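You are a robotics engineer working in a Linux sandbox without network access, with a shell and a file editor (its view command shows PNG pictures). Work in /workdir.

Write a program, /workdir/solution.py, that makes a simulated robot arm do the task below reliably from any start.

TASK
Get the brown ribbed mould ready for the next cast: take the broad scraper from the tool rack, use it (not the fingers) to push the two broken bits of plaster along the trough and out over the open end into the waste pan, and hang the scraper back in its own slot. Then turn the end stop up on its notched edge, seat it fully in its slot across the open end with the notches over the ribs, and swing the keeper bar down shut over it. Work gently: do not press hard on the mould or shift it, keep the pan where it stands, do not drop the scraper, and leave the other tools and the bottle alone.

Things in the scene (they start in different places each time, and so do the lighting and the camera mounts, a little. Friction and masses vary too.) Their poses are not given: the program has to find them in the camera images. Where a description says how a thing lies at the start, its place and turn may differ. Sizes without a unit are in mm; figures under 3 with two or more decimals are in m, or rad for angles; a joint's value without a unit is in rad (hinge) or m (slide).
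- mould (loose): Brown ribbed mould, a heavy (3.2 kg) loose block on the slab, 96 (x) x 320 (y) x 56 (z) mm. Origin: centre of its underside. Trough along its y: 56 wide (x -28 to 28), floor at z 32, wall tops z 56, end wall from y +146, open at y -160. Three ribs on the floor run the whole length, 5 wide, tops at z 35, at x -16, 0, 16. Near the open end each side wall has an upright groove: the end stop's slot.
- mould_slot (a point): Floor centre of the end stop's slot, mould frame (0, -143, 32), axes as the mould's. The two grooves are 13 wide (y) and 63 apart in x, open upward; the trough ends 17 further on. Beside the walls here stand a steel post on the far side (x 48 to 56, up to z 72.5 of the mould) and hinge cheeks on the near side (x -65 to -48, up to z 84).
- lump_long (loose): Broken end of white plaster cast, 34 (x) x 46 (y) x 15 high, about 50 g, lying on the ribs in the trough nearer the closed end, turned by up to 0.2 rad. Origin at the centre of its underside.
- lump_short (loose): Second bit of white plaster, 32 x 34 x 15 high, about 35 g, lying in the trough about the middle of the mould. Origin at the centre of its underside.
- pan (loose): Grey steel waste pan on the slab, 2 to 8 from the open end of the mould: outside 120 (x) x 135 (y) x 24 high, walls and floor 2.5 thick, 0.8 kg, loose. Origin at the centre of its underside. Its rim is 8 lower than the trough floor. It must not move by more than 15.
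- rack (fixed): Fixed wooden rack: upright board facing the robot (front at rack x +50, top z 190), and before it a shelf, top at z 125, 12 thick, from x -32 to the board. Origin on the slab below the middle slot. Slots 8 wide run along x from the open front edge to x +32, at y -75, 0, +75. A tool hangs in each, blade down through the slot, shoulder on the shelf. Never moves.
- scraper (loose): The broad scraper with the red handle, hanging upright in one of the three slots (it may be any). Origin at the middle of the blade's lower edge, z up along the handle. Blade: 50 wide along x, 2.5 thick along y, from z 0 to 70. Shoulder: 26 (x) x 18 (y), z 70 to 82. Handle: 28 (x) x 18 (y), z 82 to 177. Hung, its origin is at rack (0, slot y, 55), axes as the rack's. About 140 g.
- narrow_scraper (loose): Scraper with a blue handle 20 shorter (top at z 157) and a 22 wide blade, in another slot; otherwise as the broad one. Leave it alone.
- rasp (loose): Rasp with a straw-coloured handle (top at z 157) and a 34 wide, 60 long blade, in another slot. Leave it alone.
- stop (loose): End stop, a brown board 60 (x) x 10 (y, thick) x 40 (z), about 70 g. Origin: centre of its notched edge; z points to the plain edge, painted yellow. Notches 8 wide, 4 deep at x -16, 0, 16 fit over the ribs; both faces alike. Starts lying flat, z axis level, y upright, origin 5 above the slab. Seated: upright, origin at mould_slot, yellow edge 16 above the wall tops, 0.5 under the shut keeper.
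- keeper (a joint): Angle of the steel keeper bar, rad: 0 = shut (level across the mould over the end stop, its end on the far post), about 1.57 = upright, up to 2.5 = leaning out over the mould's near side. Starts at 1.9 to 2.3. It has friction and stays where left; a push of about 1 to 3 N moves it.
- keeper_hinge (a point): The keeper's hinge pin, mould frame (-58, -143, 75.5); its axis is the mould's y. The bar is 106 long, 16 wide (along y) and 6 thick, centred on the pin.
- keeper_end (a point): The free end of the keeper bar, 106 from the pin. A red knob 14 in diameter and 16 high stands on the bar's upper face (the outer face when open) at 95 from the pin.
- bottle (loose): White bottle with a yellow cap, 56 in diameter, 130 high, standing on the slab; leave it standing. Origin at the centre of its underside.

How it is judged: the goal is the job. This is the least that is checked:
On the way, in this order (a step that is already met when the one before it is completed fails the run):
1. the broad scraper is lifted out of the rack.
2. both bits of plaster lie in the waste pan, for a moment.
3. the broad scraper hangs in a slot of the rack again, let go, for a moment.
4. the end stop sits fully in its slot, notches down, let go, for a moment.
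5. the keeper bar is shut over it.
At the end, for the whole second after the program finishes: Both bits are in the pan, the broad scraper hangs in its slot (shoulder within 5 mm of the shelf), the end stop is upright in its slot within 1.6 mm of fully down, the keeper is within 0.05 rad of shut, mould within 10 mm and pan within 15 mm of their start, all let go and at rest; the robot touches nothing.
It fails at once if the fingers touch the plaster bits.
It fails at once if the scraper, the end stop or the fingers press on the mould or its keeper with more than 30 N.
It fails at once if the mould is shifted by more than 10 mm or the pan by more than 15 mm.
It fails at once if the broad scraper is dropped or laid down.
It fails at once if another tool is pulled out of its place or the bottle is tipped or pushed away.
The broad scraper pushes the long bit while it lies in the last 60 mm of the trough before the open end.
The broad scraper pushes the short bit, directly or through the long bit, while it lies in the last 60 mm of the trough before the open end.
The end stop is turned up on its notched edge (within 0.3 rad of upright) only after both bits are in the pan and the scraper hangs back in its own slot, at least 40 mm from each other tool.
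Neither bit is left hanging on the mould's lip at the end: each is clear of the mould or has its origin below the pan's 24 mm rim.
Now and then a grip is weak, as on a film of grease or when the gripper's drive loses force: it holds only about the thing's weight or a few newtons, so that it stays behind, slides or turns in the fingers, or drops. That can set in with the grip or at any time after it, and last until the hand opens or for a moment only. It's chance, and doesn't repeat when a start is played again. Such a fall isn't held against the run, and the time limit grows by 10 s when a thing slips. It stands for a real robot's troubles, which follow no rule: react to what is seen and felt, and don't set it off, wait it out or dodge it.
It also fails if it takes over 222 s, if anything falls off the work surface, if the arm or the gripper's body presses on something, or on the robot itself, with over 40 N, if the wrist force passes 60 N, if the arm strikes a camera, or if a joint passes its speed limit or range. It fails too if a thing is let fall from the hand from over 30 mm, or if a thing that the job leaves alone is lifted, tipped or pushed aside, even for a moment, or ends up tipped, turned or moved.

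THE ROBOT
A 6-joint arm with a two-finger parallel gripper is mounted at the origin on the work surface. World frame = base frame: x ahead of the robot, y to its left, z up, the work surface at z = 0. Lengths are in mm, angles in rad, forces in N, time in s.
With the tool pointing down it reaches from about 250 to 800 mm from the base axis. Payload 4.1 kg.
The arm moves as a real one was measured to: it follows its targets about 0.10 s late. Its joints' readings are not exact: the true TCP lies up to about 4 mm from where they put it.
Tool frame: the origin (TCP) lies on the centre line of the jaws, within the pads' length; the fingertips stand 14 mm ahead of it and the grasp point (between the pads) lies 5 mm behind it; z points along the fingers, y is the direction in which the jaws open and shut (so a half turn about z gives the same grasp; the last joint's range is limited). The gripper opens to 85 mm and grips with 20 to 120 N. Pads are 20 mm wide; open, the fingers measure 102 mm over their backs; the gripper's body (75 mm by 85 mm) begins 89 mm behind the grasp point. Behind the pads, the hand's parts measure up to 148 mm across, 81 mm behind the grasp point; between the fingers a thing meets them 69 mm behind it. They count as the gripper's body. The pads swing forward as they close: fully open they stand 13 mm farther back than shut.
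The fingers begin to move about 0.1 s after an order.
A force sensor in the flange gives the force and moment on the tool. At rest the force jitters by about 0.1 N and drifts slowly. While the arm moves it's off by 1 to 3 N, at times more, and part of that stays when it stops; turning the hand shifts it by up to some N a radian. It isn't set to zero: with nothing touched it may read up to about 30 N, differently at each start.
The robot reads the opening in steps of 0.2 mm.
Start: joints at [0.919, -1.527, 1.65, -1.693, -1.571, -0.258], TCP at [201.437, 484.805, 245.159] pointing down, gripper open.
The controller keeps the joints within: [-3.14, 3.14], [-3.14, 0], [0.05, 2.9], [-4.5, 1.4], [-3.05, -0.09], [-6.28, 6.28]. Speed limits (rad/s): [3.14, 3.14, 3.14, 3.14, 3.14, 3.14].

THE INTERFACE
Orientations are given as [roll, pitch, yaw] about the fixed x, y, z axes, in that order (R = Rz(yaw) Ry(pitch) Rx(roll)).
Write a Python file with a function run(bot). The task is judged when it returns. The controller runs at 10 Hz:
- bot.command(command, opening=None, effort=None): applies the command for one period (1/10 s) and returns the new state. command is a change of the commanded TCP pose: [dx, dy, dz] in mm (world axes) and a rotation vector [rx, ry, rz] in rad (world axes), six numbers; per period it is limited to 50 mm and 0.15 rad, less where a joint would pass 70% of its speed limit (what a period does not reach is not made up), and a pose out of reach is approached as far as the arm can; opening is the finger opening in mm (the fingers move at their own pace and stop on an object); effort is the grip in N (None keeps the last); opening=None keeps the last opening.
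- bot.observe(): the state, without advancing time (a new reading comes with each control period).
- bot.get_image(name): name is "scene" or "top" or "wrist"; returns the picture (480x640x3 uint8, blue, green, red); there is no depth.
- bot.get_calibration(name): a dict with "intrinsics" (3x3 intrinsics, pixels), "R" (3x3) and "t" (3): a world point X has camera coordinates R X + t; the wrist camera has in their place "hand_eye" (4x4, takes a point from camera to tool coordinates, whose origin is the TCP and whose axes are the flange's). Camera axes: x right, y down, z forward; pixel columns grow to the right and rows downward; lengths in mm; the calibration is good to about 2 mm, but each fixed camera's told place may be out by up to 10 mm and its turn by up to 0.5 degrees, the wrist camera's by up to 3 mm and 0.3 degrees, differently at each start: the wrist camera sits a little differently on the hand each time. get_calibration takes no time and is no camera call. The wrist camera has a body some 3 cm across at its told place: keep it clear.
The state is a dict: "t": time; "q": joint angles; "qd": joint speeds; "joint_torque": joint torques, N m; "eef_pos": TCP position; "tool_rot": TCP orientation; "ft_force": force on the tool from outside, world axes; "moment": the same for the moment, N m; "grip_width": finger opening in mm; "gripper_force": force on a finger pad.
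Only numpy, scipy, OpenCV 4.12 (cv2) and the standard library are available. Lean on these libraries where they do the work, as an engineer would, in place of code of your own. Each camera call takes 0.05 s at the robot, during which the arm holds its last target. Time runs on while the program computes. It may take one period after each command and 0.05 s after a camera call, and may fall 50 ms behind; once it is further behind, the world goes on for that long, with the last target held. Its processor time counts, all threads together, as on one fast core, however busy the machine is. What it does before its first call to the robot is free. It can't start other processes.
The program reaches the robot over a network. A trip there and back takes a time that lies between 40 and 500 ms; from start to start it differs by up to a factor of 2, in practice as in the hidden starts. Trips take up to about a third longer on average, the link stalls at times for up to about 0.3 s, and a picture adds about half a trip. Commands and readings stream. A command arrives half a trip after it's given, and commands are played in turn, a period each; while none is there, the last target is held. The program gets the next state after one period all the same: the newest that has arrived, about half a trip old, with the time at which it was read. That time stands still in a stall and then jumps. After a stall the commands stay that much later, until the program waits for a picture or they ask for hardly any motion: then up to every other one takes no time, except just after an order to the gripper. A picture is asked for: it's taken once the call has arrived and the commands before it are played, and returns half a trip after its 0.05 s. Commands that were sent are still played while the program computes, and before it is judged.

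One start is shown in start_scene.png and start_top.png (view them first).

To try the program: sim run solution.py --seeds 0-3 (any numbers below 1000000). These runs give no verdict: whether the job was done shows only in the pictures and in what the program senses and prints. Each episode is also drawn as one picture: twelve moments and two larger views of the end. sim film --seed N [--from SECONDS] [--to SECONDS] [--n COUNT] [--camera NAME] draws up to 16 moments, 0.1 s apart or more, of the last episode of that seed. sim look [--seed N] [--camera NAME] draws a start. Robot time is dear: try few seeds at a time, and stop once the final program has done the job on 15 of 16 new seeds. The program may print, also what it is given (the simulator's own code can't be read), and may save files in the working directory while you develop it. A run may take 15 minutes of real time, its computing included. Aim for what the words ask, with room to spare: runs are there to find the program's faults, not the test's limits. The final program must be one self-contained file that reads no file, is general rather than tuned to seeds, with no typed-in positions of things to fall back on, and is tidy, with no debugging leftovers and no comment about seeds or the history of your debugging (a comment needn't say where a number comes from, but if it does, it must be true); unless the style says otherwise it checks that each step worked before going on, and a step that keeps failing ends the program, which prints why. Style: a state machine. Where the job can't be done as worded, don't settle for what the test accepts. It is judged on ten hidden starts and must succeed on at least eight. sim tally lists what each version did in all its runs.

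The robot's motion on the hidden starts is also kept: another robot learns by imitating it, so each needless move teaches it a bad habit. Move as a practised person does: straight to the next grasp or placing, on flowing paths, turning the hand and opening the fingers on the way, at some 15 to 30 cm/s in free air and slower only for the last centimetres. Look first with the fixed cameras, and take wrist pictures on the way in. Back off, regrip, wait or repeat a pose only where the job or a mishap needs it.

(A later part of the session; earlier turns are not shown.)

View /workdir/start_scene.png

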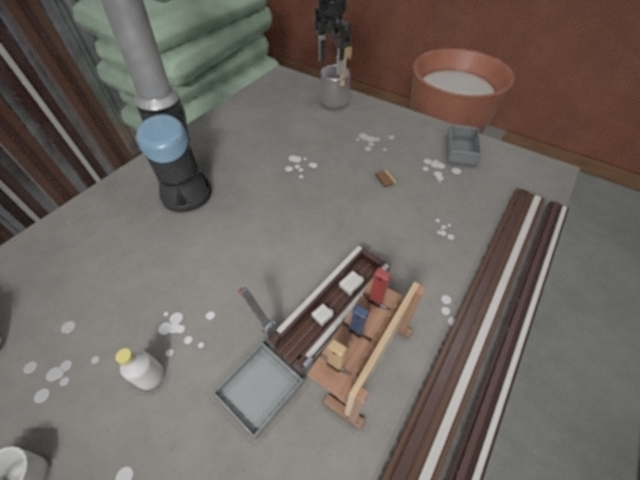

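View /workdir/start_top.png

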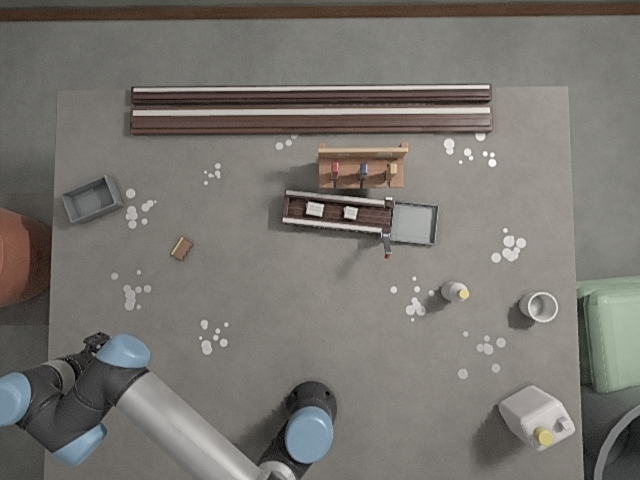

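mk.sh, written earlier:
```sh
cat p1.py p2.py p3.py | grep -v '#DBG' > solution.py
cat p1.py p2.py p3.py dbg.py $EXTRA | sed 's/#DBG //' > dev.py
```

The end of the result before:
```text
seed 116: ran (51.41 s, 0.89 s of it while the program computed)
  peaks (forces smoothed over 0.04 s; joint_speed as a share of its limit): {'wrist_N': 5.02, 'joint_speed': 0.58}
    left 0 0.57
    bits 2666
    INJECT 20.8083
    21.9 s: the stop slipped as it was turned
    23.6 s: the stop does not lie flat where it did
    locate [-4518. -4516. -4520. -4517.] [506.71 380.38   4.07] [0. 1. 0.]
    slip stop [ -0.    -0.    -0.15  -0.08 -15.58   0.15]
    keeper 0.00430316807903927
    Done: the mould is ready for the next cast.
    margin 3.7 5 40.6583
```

```bash
cd /workdir && sh mk.sh && grep -nE "DBG|FAULT|LOG|open\(|pickle|print\(|seed" solution.py; awk 'length>100' solution.py | wc -l; python3 -m pyflakes solution.py 2>&1 | head; md5sum solution.py; sim run solution.py --seeds 200-203 | tee final.log
```

```text
849:    runs = [differential_evolution(cost, bounds, popsize=14, maxiter=55, tol=0.003, seed=start,
969:        print(f"{self.arm.state['t']:.1f} s: {why}")
1558:        print(f"Stopped: {why}.")
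1560:        print("Done: the mould is ready for the next cast.")
0
37e10cfb2f37e61175d8115bef63fd4d  solution.py
seed 200: ran (40.56 s, 0.28 s of it while the program computed)
  peaks (forces smoothed over 0.04 s; joint_speed as a share of its limit): {'wrist_N': 4.93, 'joint_speed': 0.49}
  printed:
    Done: the mould is ready for the next cast.
seed 201: ran (43.43 s, 0.28 s of it while the program computed)
  peaks (forces smoothed over 0.04 s; joint_speed as a share of its limit): {'wrist_N': 5.5, 'joint_speed': 0.54}
  printed:
    27.1 s: the stop is slipping
    Done: the mould is ready for the next cast.
seed 202: ran (40.77 s, 0.22 s of it while the program computed)
  peaks (forces smoothed over 0.04 s; joint_speed as a share of its limit): {'wrist_N': 5.71, 'joint_speed': 0.58}
  printed:
    Done: the mould is ready for the next cast.
seed 203: ran (44.8 s, 0.27 s of it while the program computed)
  peaks (forces smoothed over 0.04 s; joint_speed as a share of its limit): {'wrist_N': 4.95, 'joint_speed': 0.5}
  printed:
    28.0 s: the stop is slipping
    Done: the mould is ready for the next cast.
seed 200 drawn, picture: /workdir/pics/film_88_200.png
seed 201 drawn, picture: /workdir/pics/film_88_201.png
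seed 202 drawn, picture: /workdir/pics/film_88_202.png
seed 203 drawn, picture: /workdir/pics/film_88_203.png
4 run
```

```bash
cd /workdir && sim film --seed 201 --from 25.4 --to 27.5 --n 8 --camera wrist; sim film --seed 203 --from 26.3 --to 28.4 --n 8 --camera wrist; python3 - <<'E'
import cv2,glob,numpy as np,os
f=[max(glob.glob('pics/part_*_%d.png'%s),key=os.path.getmtime) for s in (201,203)]
cv2.imwrite('pics/a.png',cv2.resize(np.vstack([cv2.imread(x) for x in f]),None,fx=1.5,fy=1.5))
print(cv2.imread('pics/film_88_200.png').shape)
E
```

View /workdir/pics/a.png

View /workdir/pics/film_88_200.png

```text
picture: /workdir/pics/part_10_201.png
picture: /workdir/pics/part_11_203.png
(1125, 1200, 3)
```

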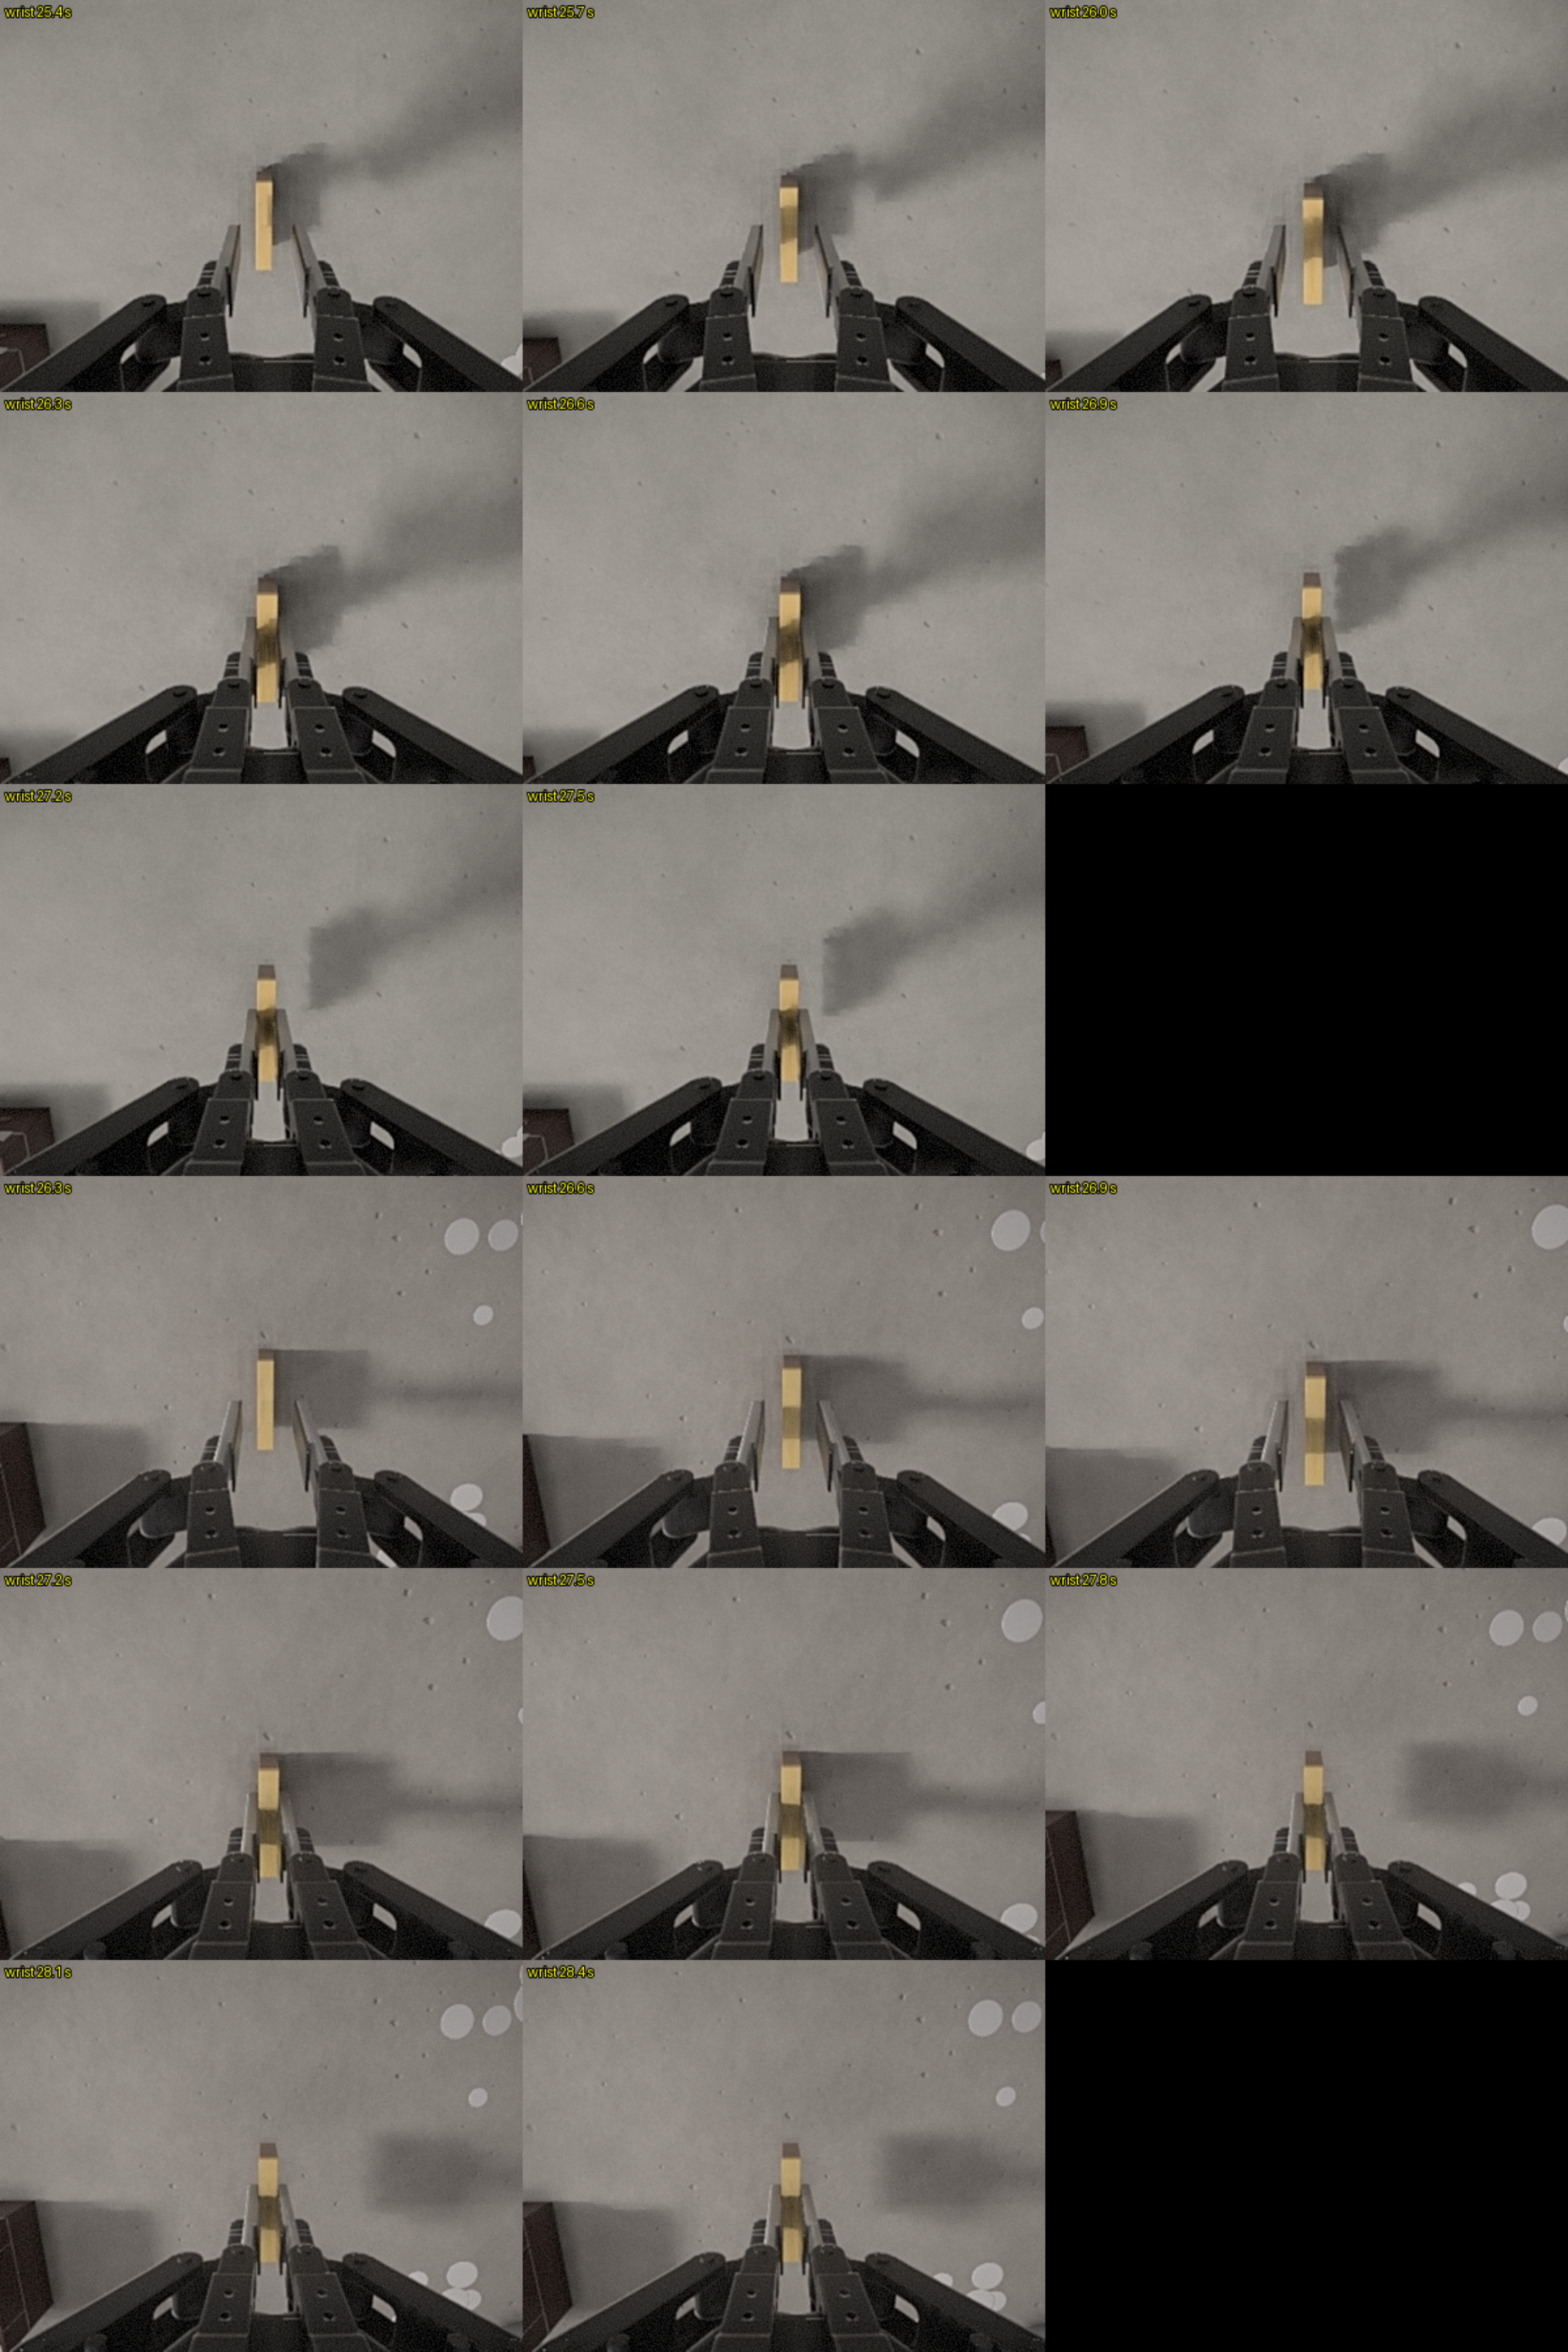

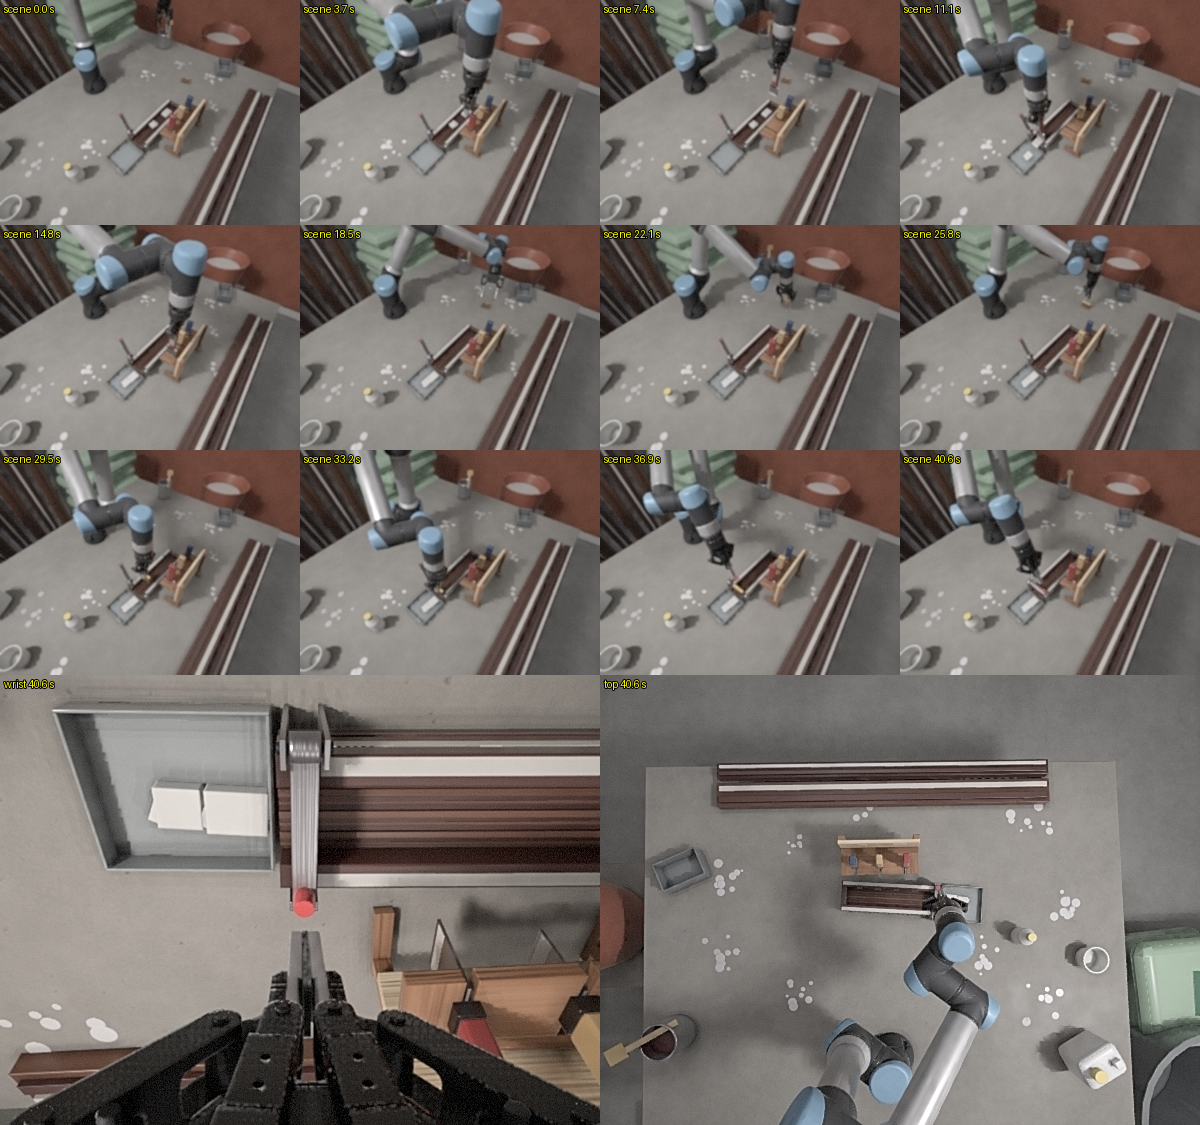

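```bash
cd /workdir && sim run solution.py --seeds 204-209 | tee -a final.log | grep -v -E "printed|drawn"
```

```text
seed 204: ran (40.61 s, 0.28 s of it while the program computed)
  peaks (forces smoothed over 0.04 s; joint_speed as a share of its limit): {'wrist_N': 5.12, 'joint_speed': 0.48}
    Done: the mould is ready for the next cast.
seed 205: ran (39.22 s, 0.28 s of it while the program computed)
  peaks (forces smoothed over 0.04 s; joint_speed as a share of its limit): {'wrist_N': 4.72, 'joint_speed': 0.56}
    Done: the mould is ready for the next cast.
seed 206: ran (40.83 s, 0.29 s of it while the program computed)
  peaks (forces smoothed over 0.04 s; joint_speed as a share of its limit): {'wrist_N': 5.72, 'joint_speed': 0.57}
    Done: the mould is ready for the next cast.
seed 207: ran (39.17 s, 0.28 s of it while the program computed)
  peaks (forces smoothed over 0.04 s; joint_speed as a share of its limit): {'wrist_N': 5.13, 'joint_speed': 0.52}
    Done: the mould is ready for the next cast.
seed 208: ran (41.93 s, 0.28 s of it while the program computed)
  peaks (forces smoothed over 0.04 s; joint_speed as a share of its limit): {'wrist_N': 4.4, 'joint_speed': 0.49}
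    Done: the mould is ready for the next cast.
seed 209: ran (51.98 s, 0.26 s of it while the program computed)
  peaks (forces smoothed over 0.04 s; joint_speed as a share of its limit): {'wrist_N': 5.53, 'joint_speed': 0.54}
    8.0 s: the scraper is slipping
    9.7 s: the scraper is slipping
    29.9 s: the stop slipped as it was turned
    Done: the mould is ready for the next cast.
6 run
```

```bash
cd /workdir && md5sum solution.py; grep -c "ran (" final.log; sim run solution.py --seeds 210-215 | tee -a final.log | grep -v -E "printed|drawn"; sim tally | tail -6
```

```text
37e10cfb2f37e61175d8115bef63fd4d  solution.py
10
seed 210: ran (40.53 s, 0.28 s of it while the program computed)
  peaks (forces smoothed over 0.04 s; joint_speed as a share of its limit): {'wrist_N': 5.5, 'joint_speed': 0.58}
    Done: the mould is ready for the next cast.
seed 211: ran (40.99 s, 0.28 s of it while the program computed)
  peaks (forces smoothed over 0.04 s; joint_speed as a share of its limit): {'wrist_N': 4.7, 'joint_speed': 0.51}
    Done: the mould is ready for the next cast.
seed 212: ran (41.38 s, 0.28 s of it while the program computed)
  peaks (forces smoothed over 0.04 s; joint_speed as a share of its limit): {'wrist_N': 5.37, 'joint_speed': 0.53}
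    Done: the mould is ready for the next cast.
seed 213: ran (39.53 s, 0.28 s of it while the program computed)
  peaks (forces smoothed over 0.04 s; joint_speed as a share of its limit): {'wrist_N': 5.13, 'joint_speed': 0.54}
    Done: the mould is ready for the next cast.
seed 214: ran (45.03 s, 0.28 s of it while the program computed)
  peaks (forces smoothed over 0.04 s; joint_speed as a share of its limit): {'wrist_N': 5.97, 'joint_speed': 0.59}
    22.3 s: the stop slipped as it was turned
    Done: the mould is ready for the next cast.
seed 215: ran (40.5 s, 0.28 s of it while the program computed)
  peaks (forces smoothed over 0.04 s; joint_speed as a share of its limit): {'wrist_N': 5.78, 'joint_speed': 0.57}
    Done: the mould is ready for the next cast.
6 run
version 12, dev.py: 9 runs, on seeds 8,105,108-114; peak wrist force 9 N, highest fall 53 mm, largest shift of a thing to be left alone 0 mm
version 13, dev.py: 2 runs, on seeds 7-8; peak wrist force 20 N, highest fall 53 mm, largest shift of a thing to be left alone 0 mm
version 14, dev.py: 2 runs, on seeds 7-8; peak wrist force 14 N, highest fall 54 mm, largest shift of a thing to be left alone 10 mm
version 15, dev.py: 3 runs, on seeds 8,114-115; peak wrist force 51 N, highest fall 54 mm, largest shift of a thing to be left alone 0 mm
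version 16, dev.py: 1 runs, on seeds 116; peak wrist force 5 N, highest fall 6 mm, largest shift of a thing to be left alone 0 mm
version 17, solution.py as it stands: 16 runs, on seeds 200-215; peak wrist force 6 N, highest fall 5 mm, largest shift of a thing to be left alone 0 mm
```

```bash
cd /workdir && python3 - <<'E'
import cv2,glob,numpy as np,os
ims={s:cv2.imread(max(glob.glob('pics/film_*_%d.png'%s),key=os.path.getmtime)) for s in range(200,216)}
def sheet(fn,name):
    o=[]
    for s,im in ims.items():
        x=fn(im).copy(); cv2.putText(x,str(s),(5,40),0,.7,(0,255,255),2); o.append(x)
    cv2.imwrite(name,np.vstack([np.hstack(o[i:i+4]) for i in range(0,16,4)]))
sheet(lambda im:im[675:1000,0:480],'pics/a.png')
sheet(lambda im:np.vstack([cv2.resize(im[790:970,780:1060],(480,309)),np.hstack([cv2.resize(im[80:190,100:230],(240,200)),cv2.resize(im[530:640,700:830],(240,200))])]),'pics/b.png')
E
```

View /workdir/pics/a.png

View /workdir/pics/b.png

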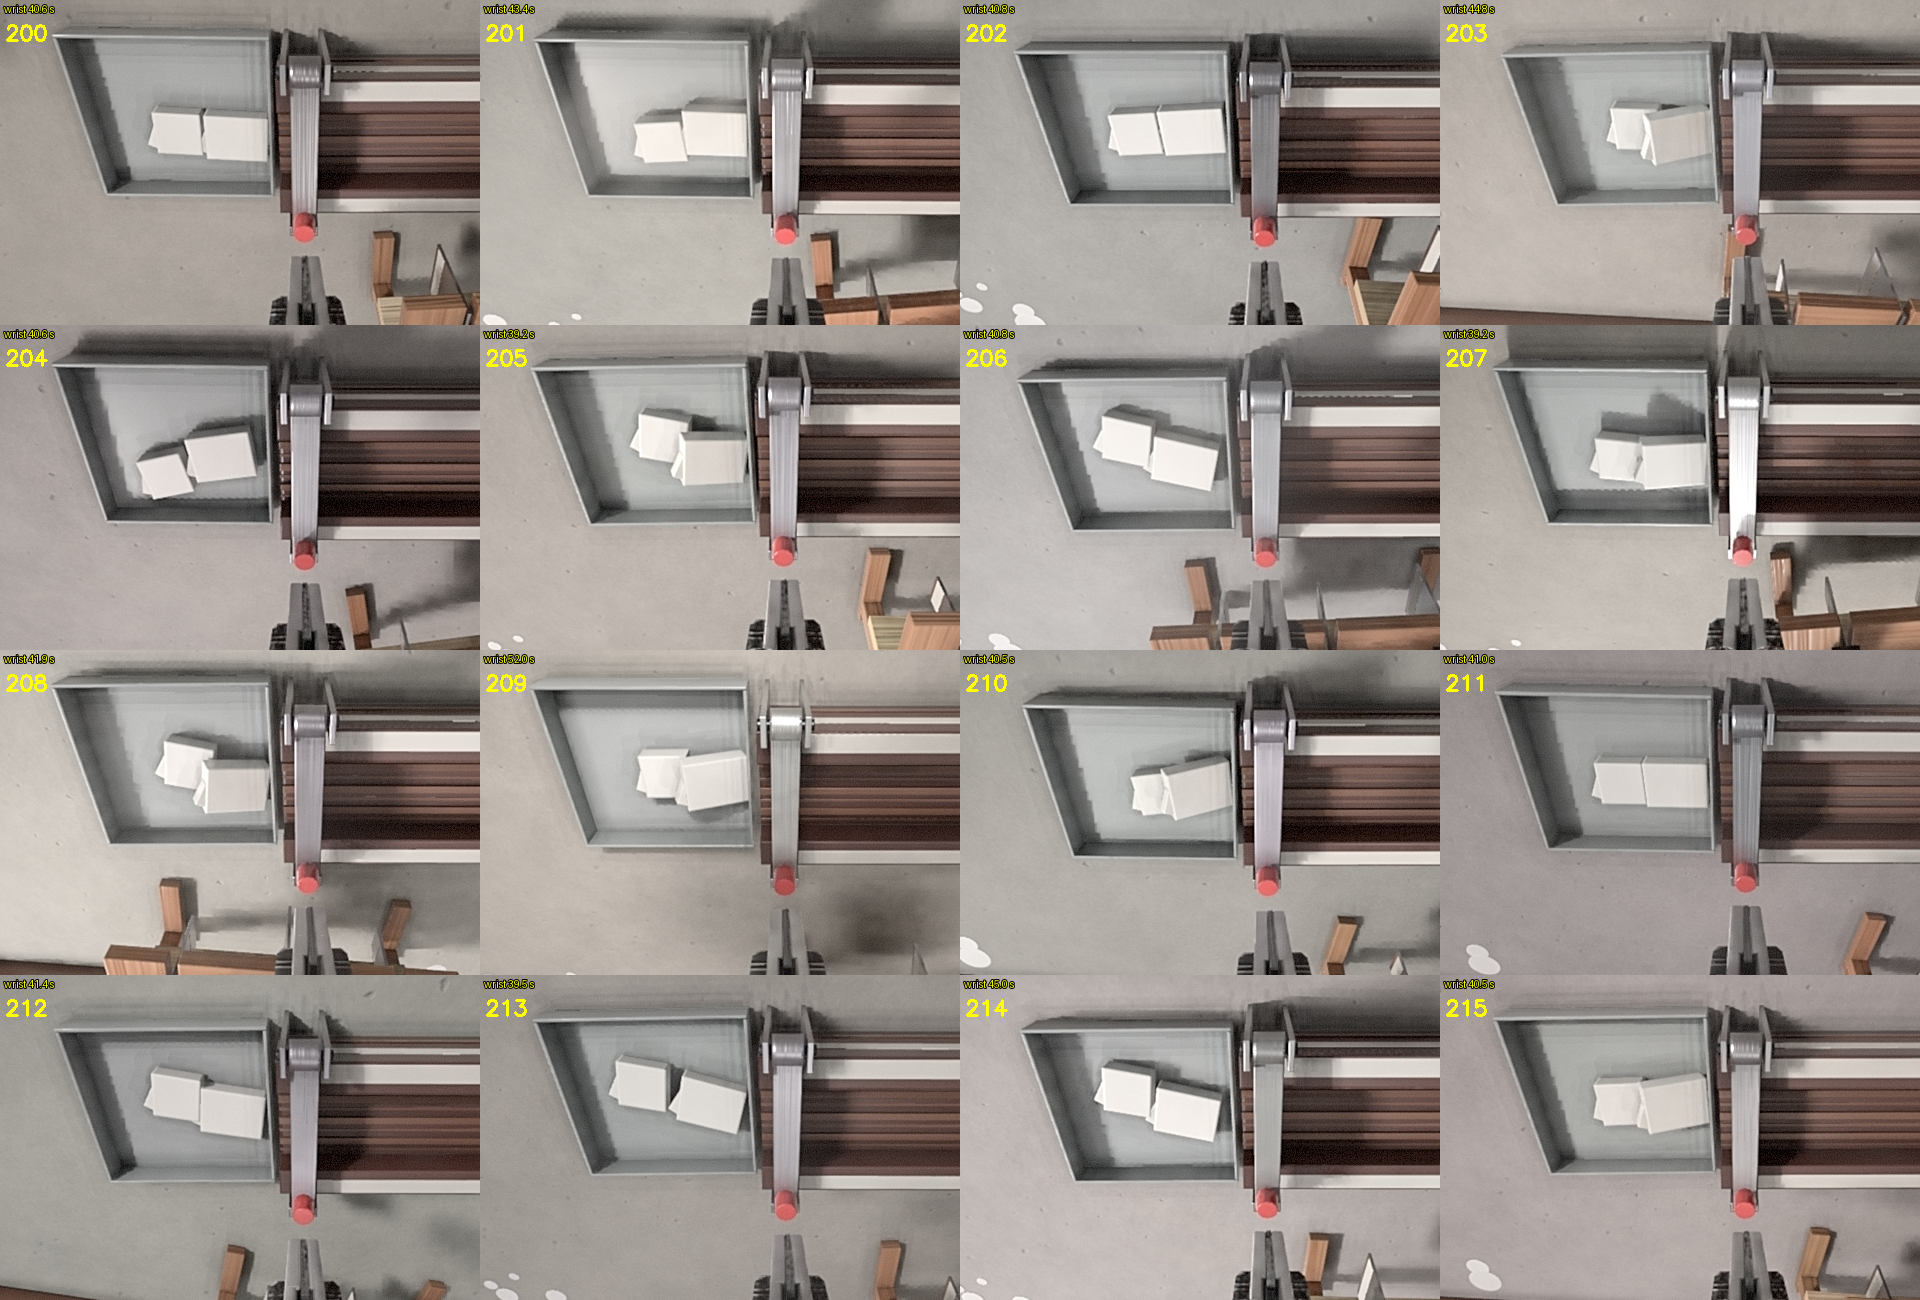

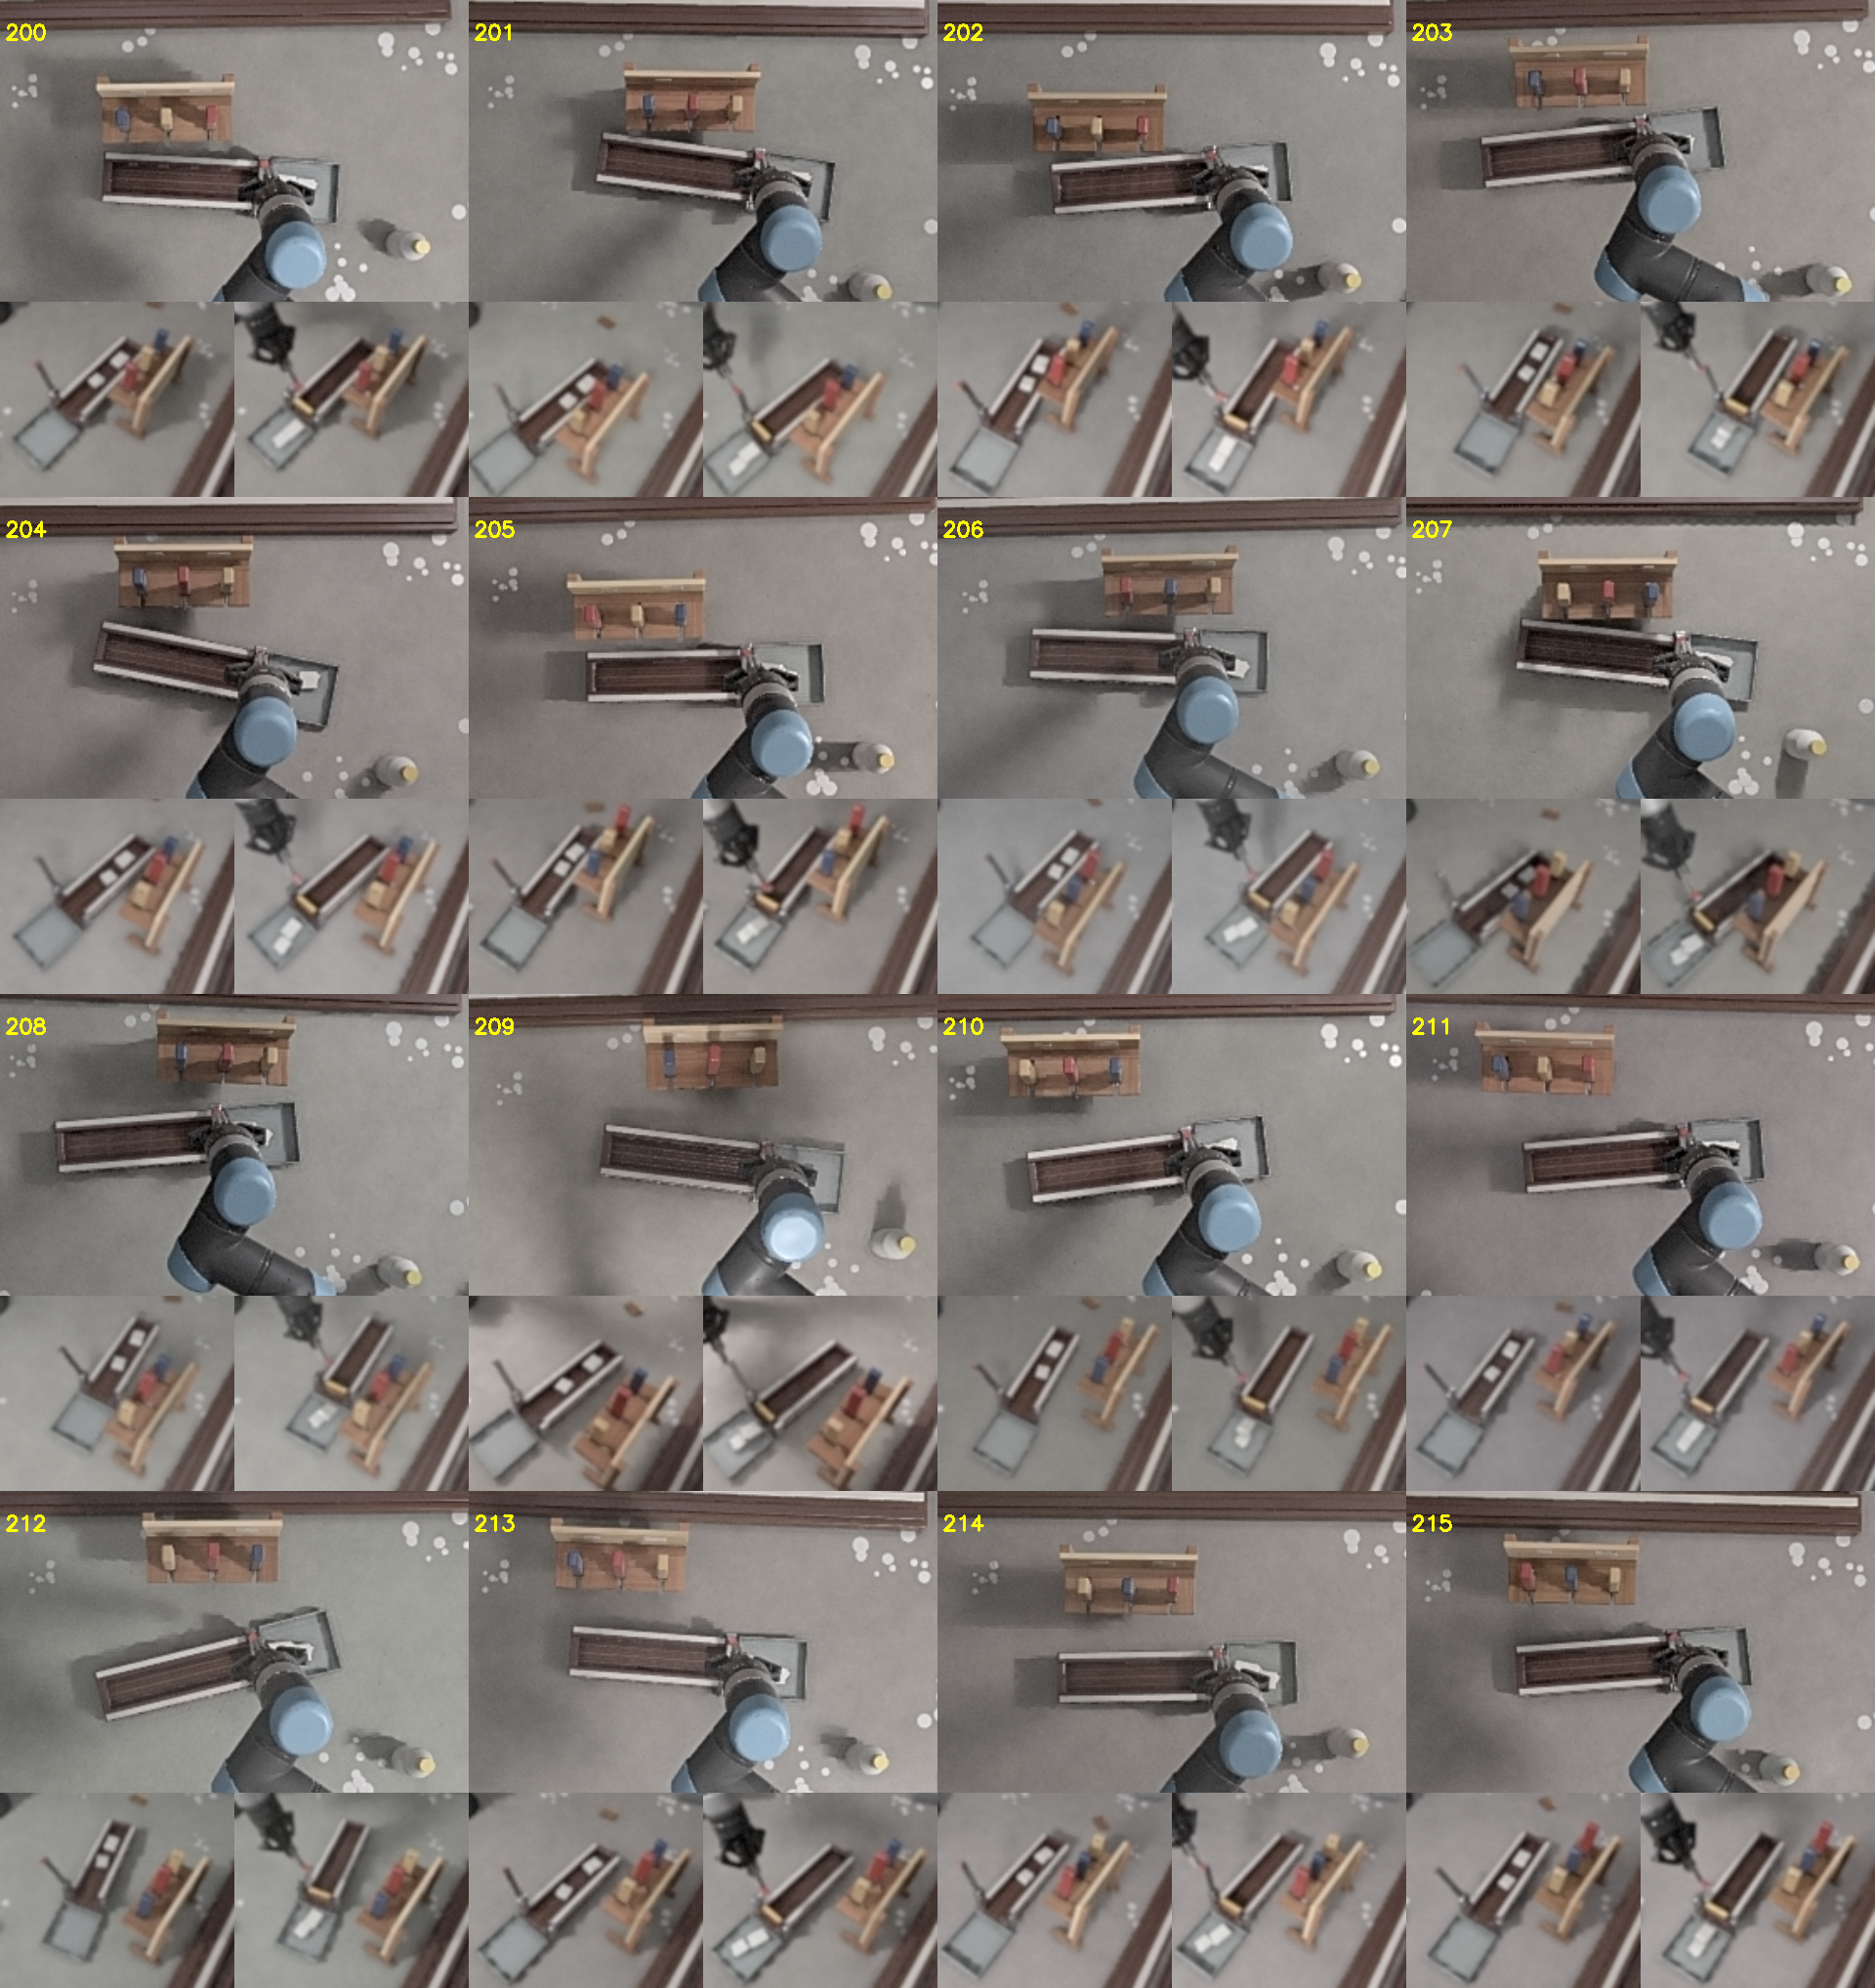

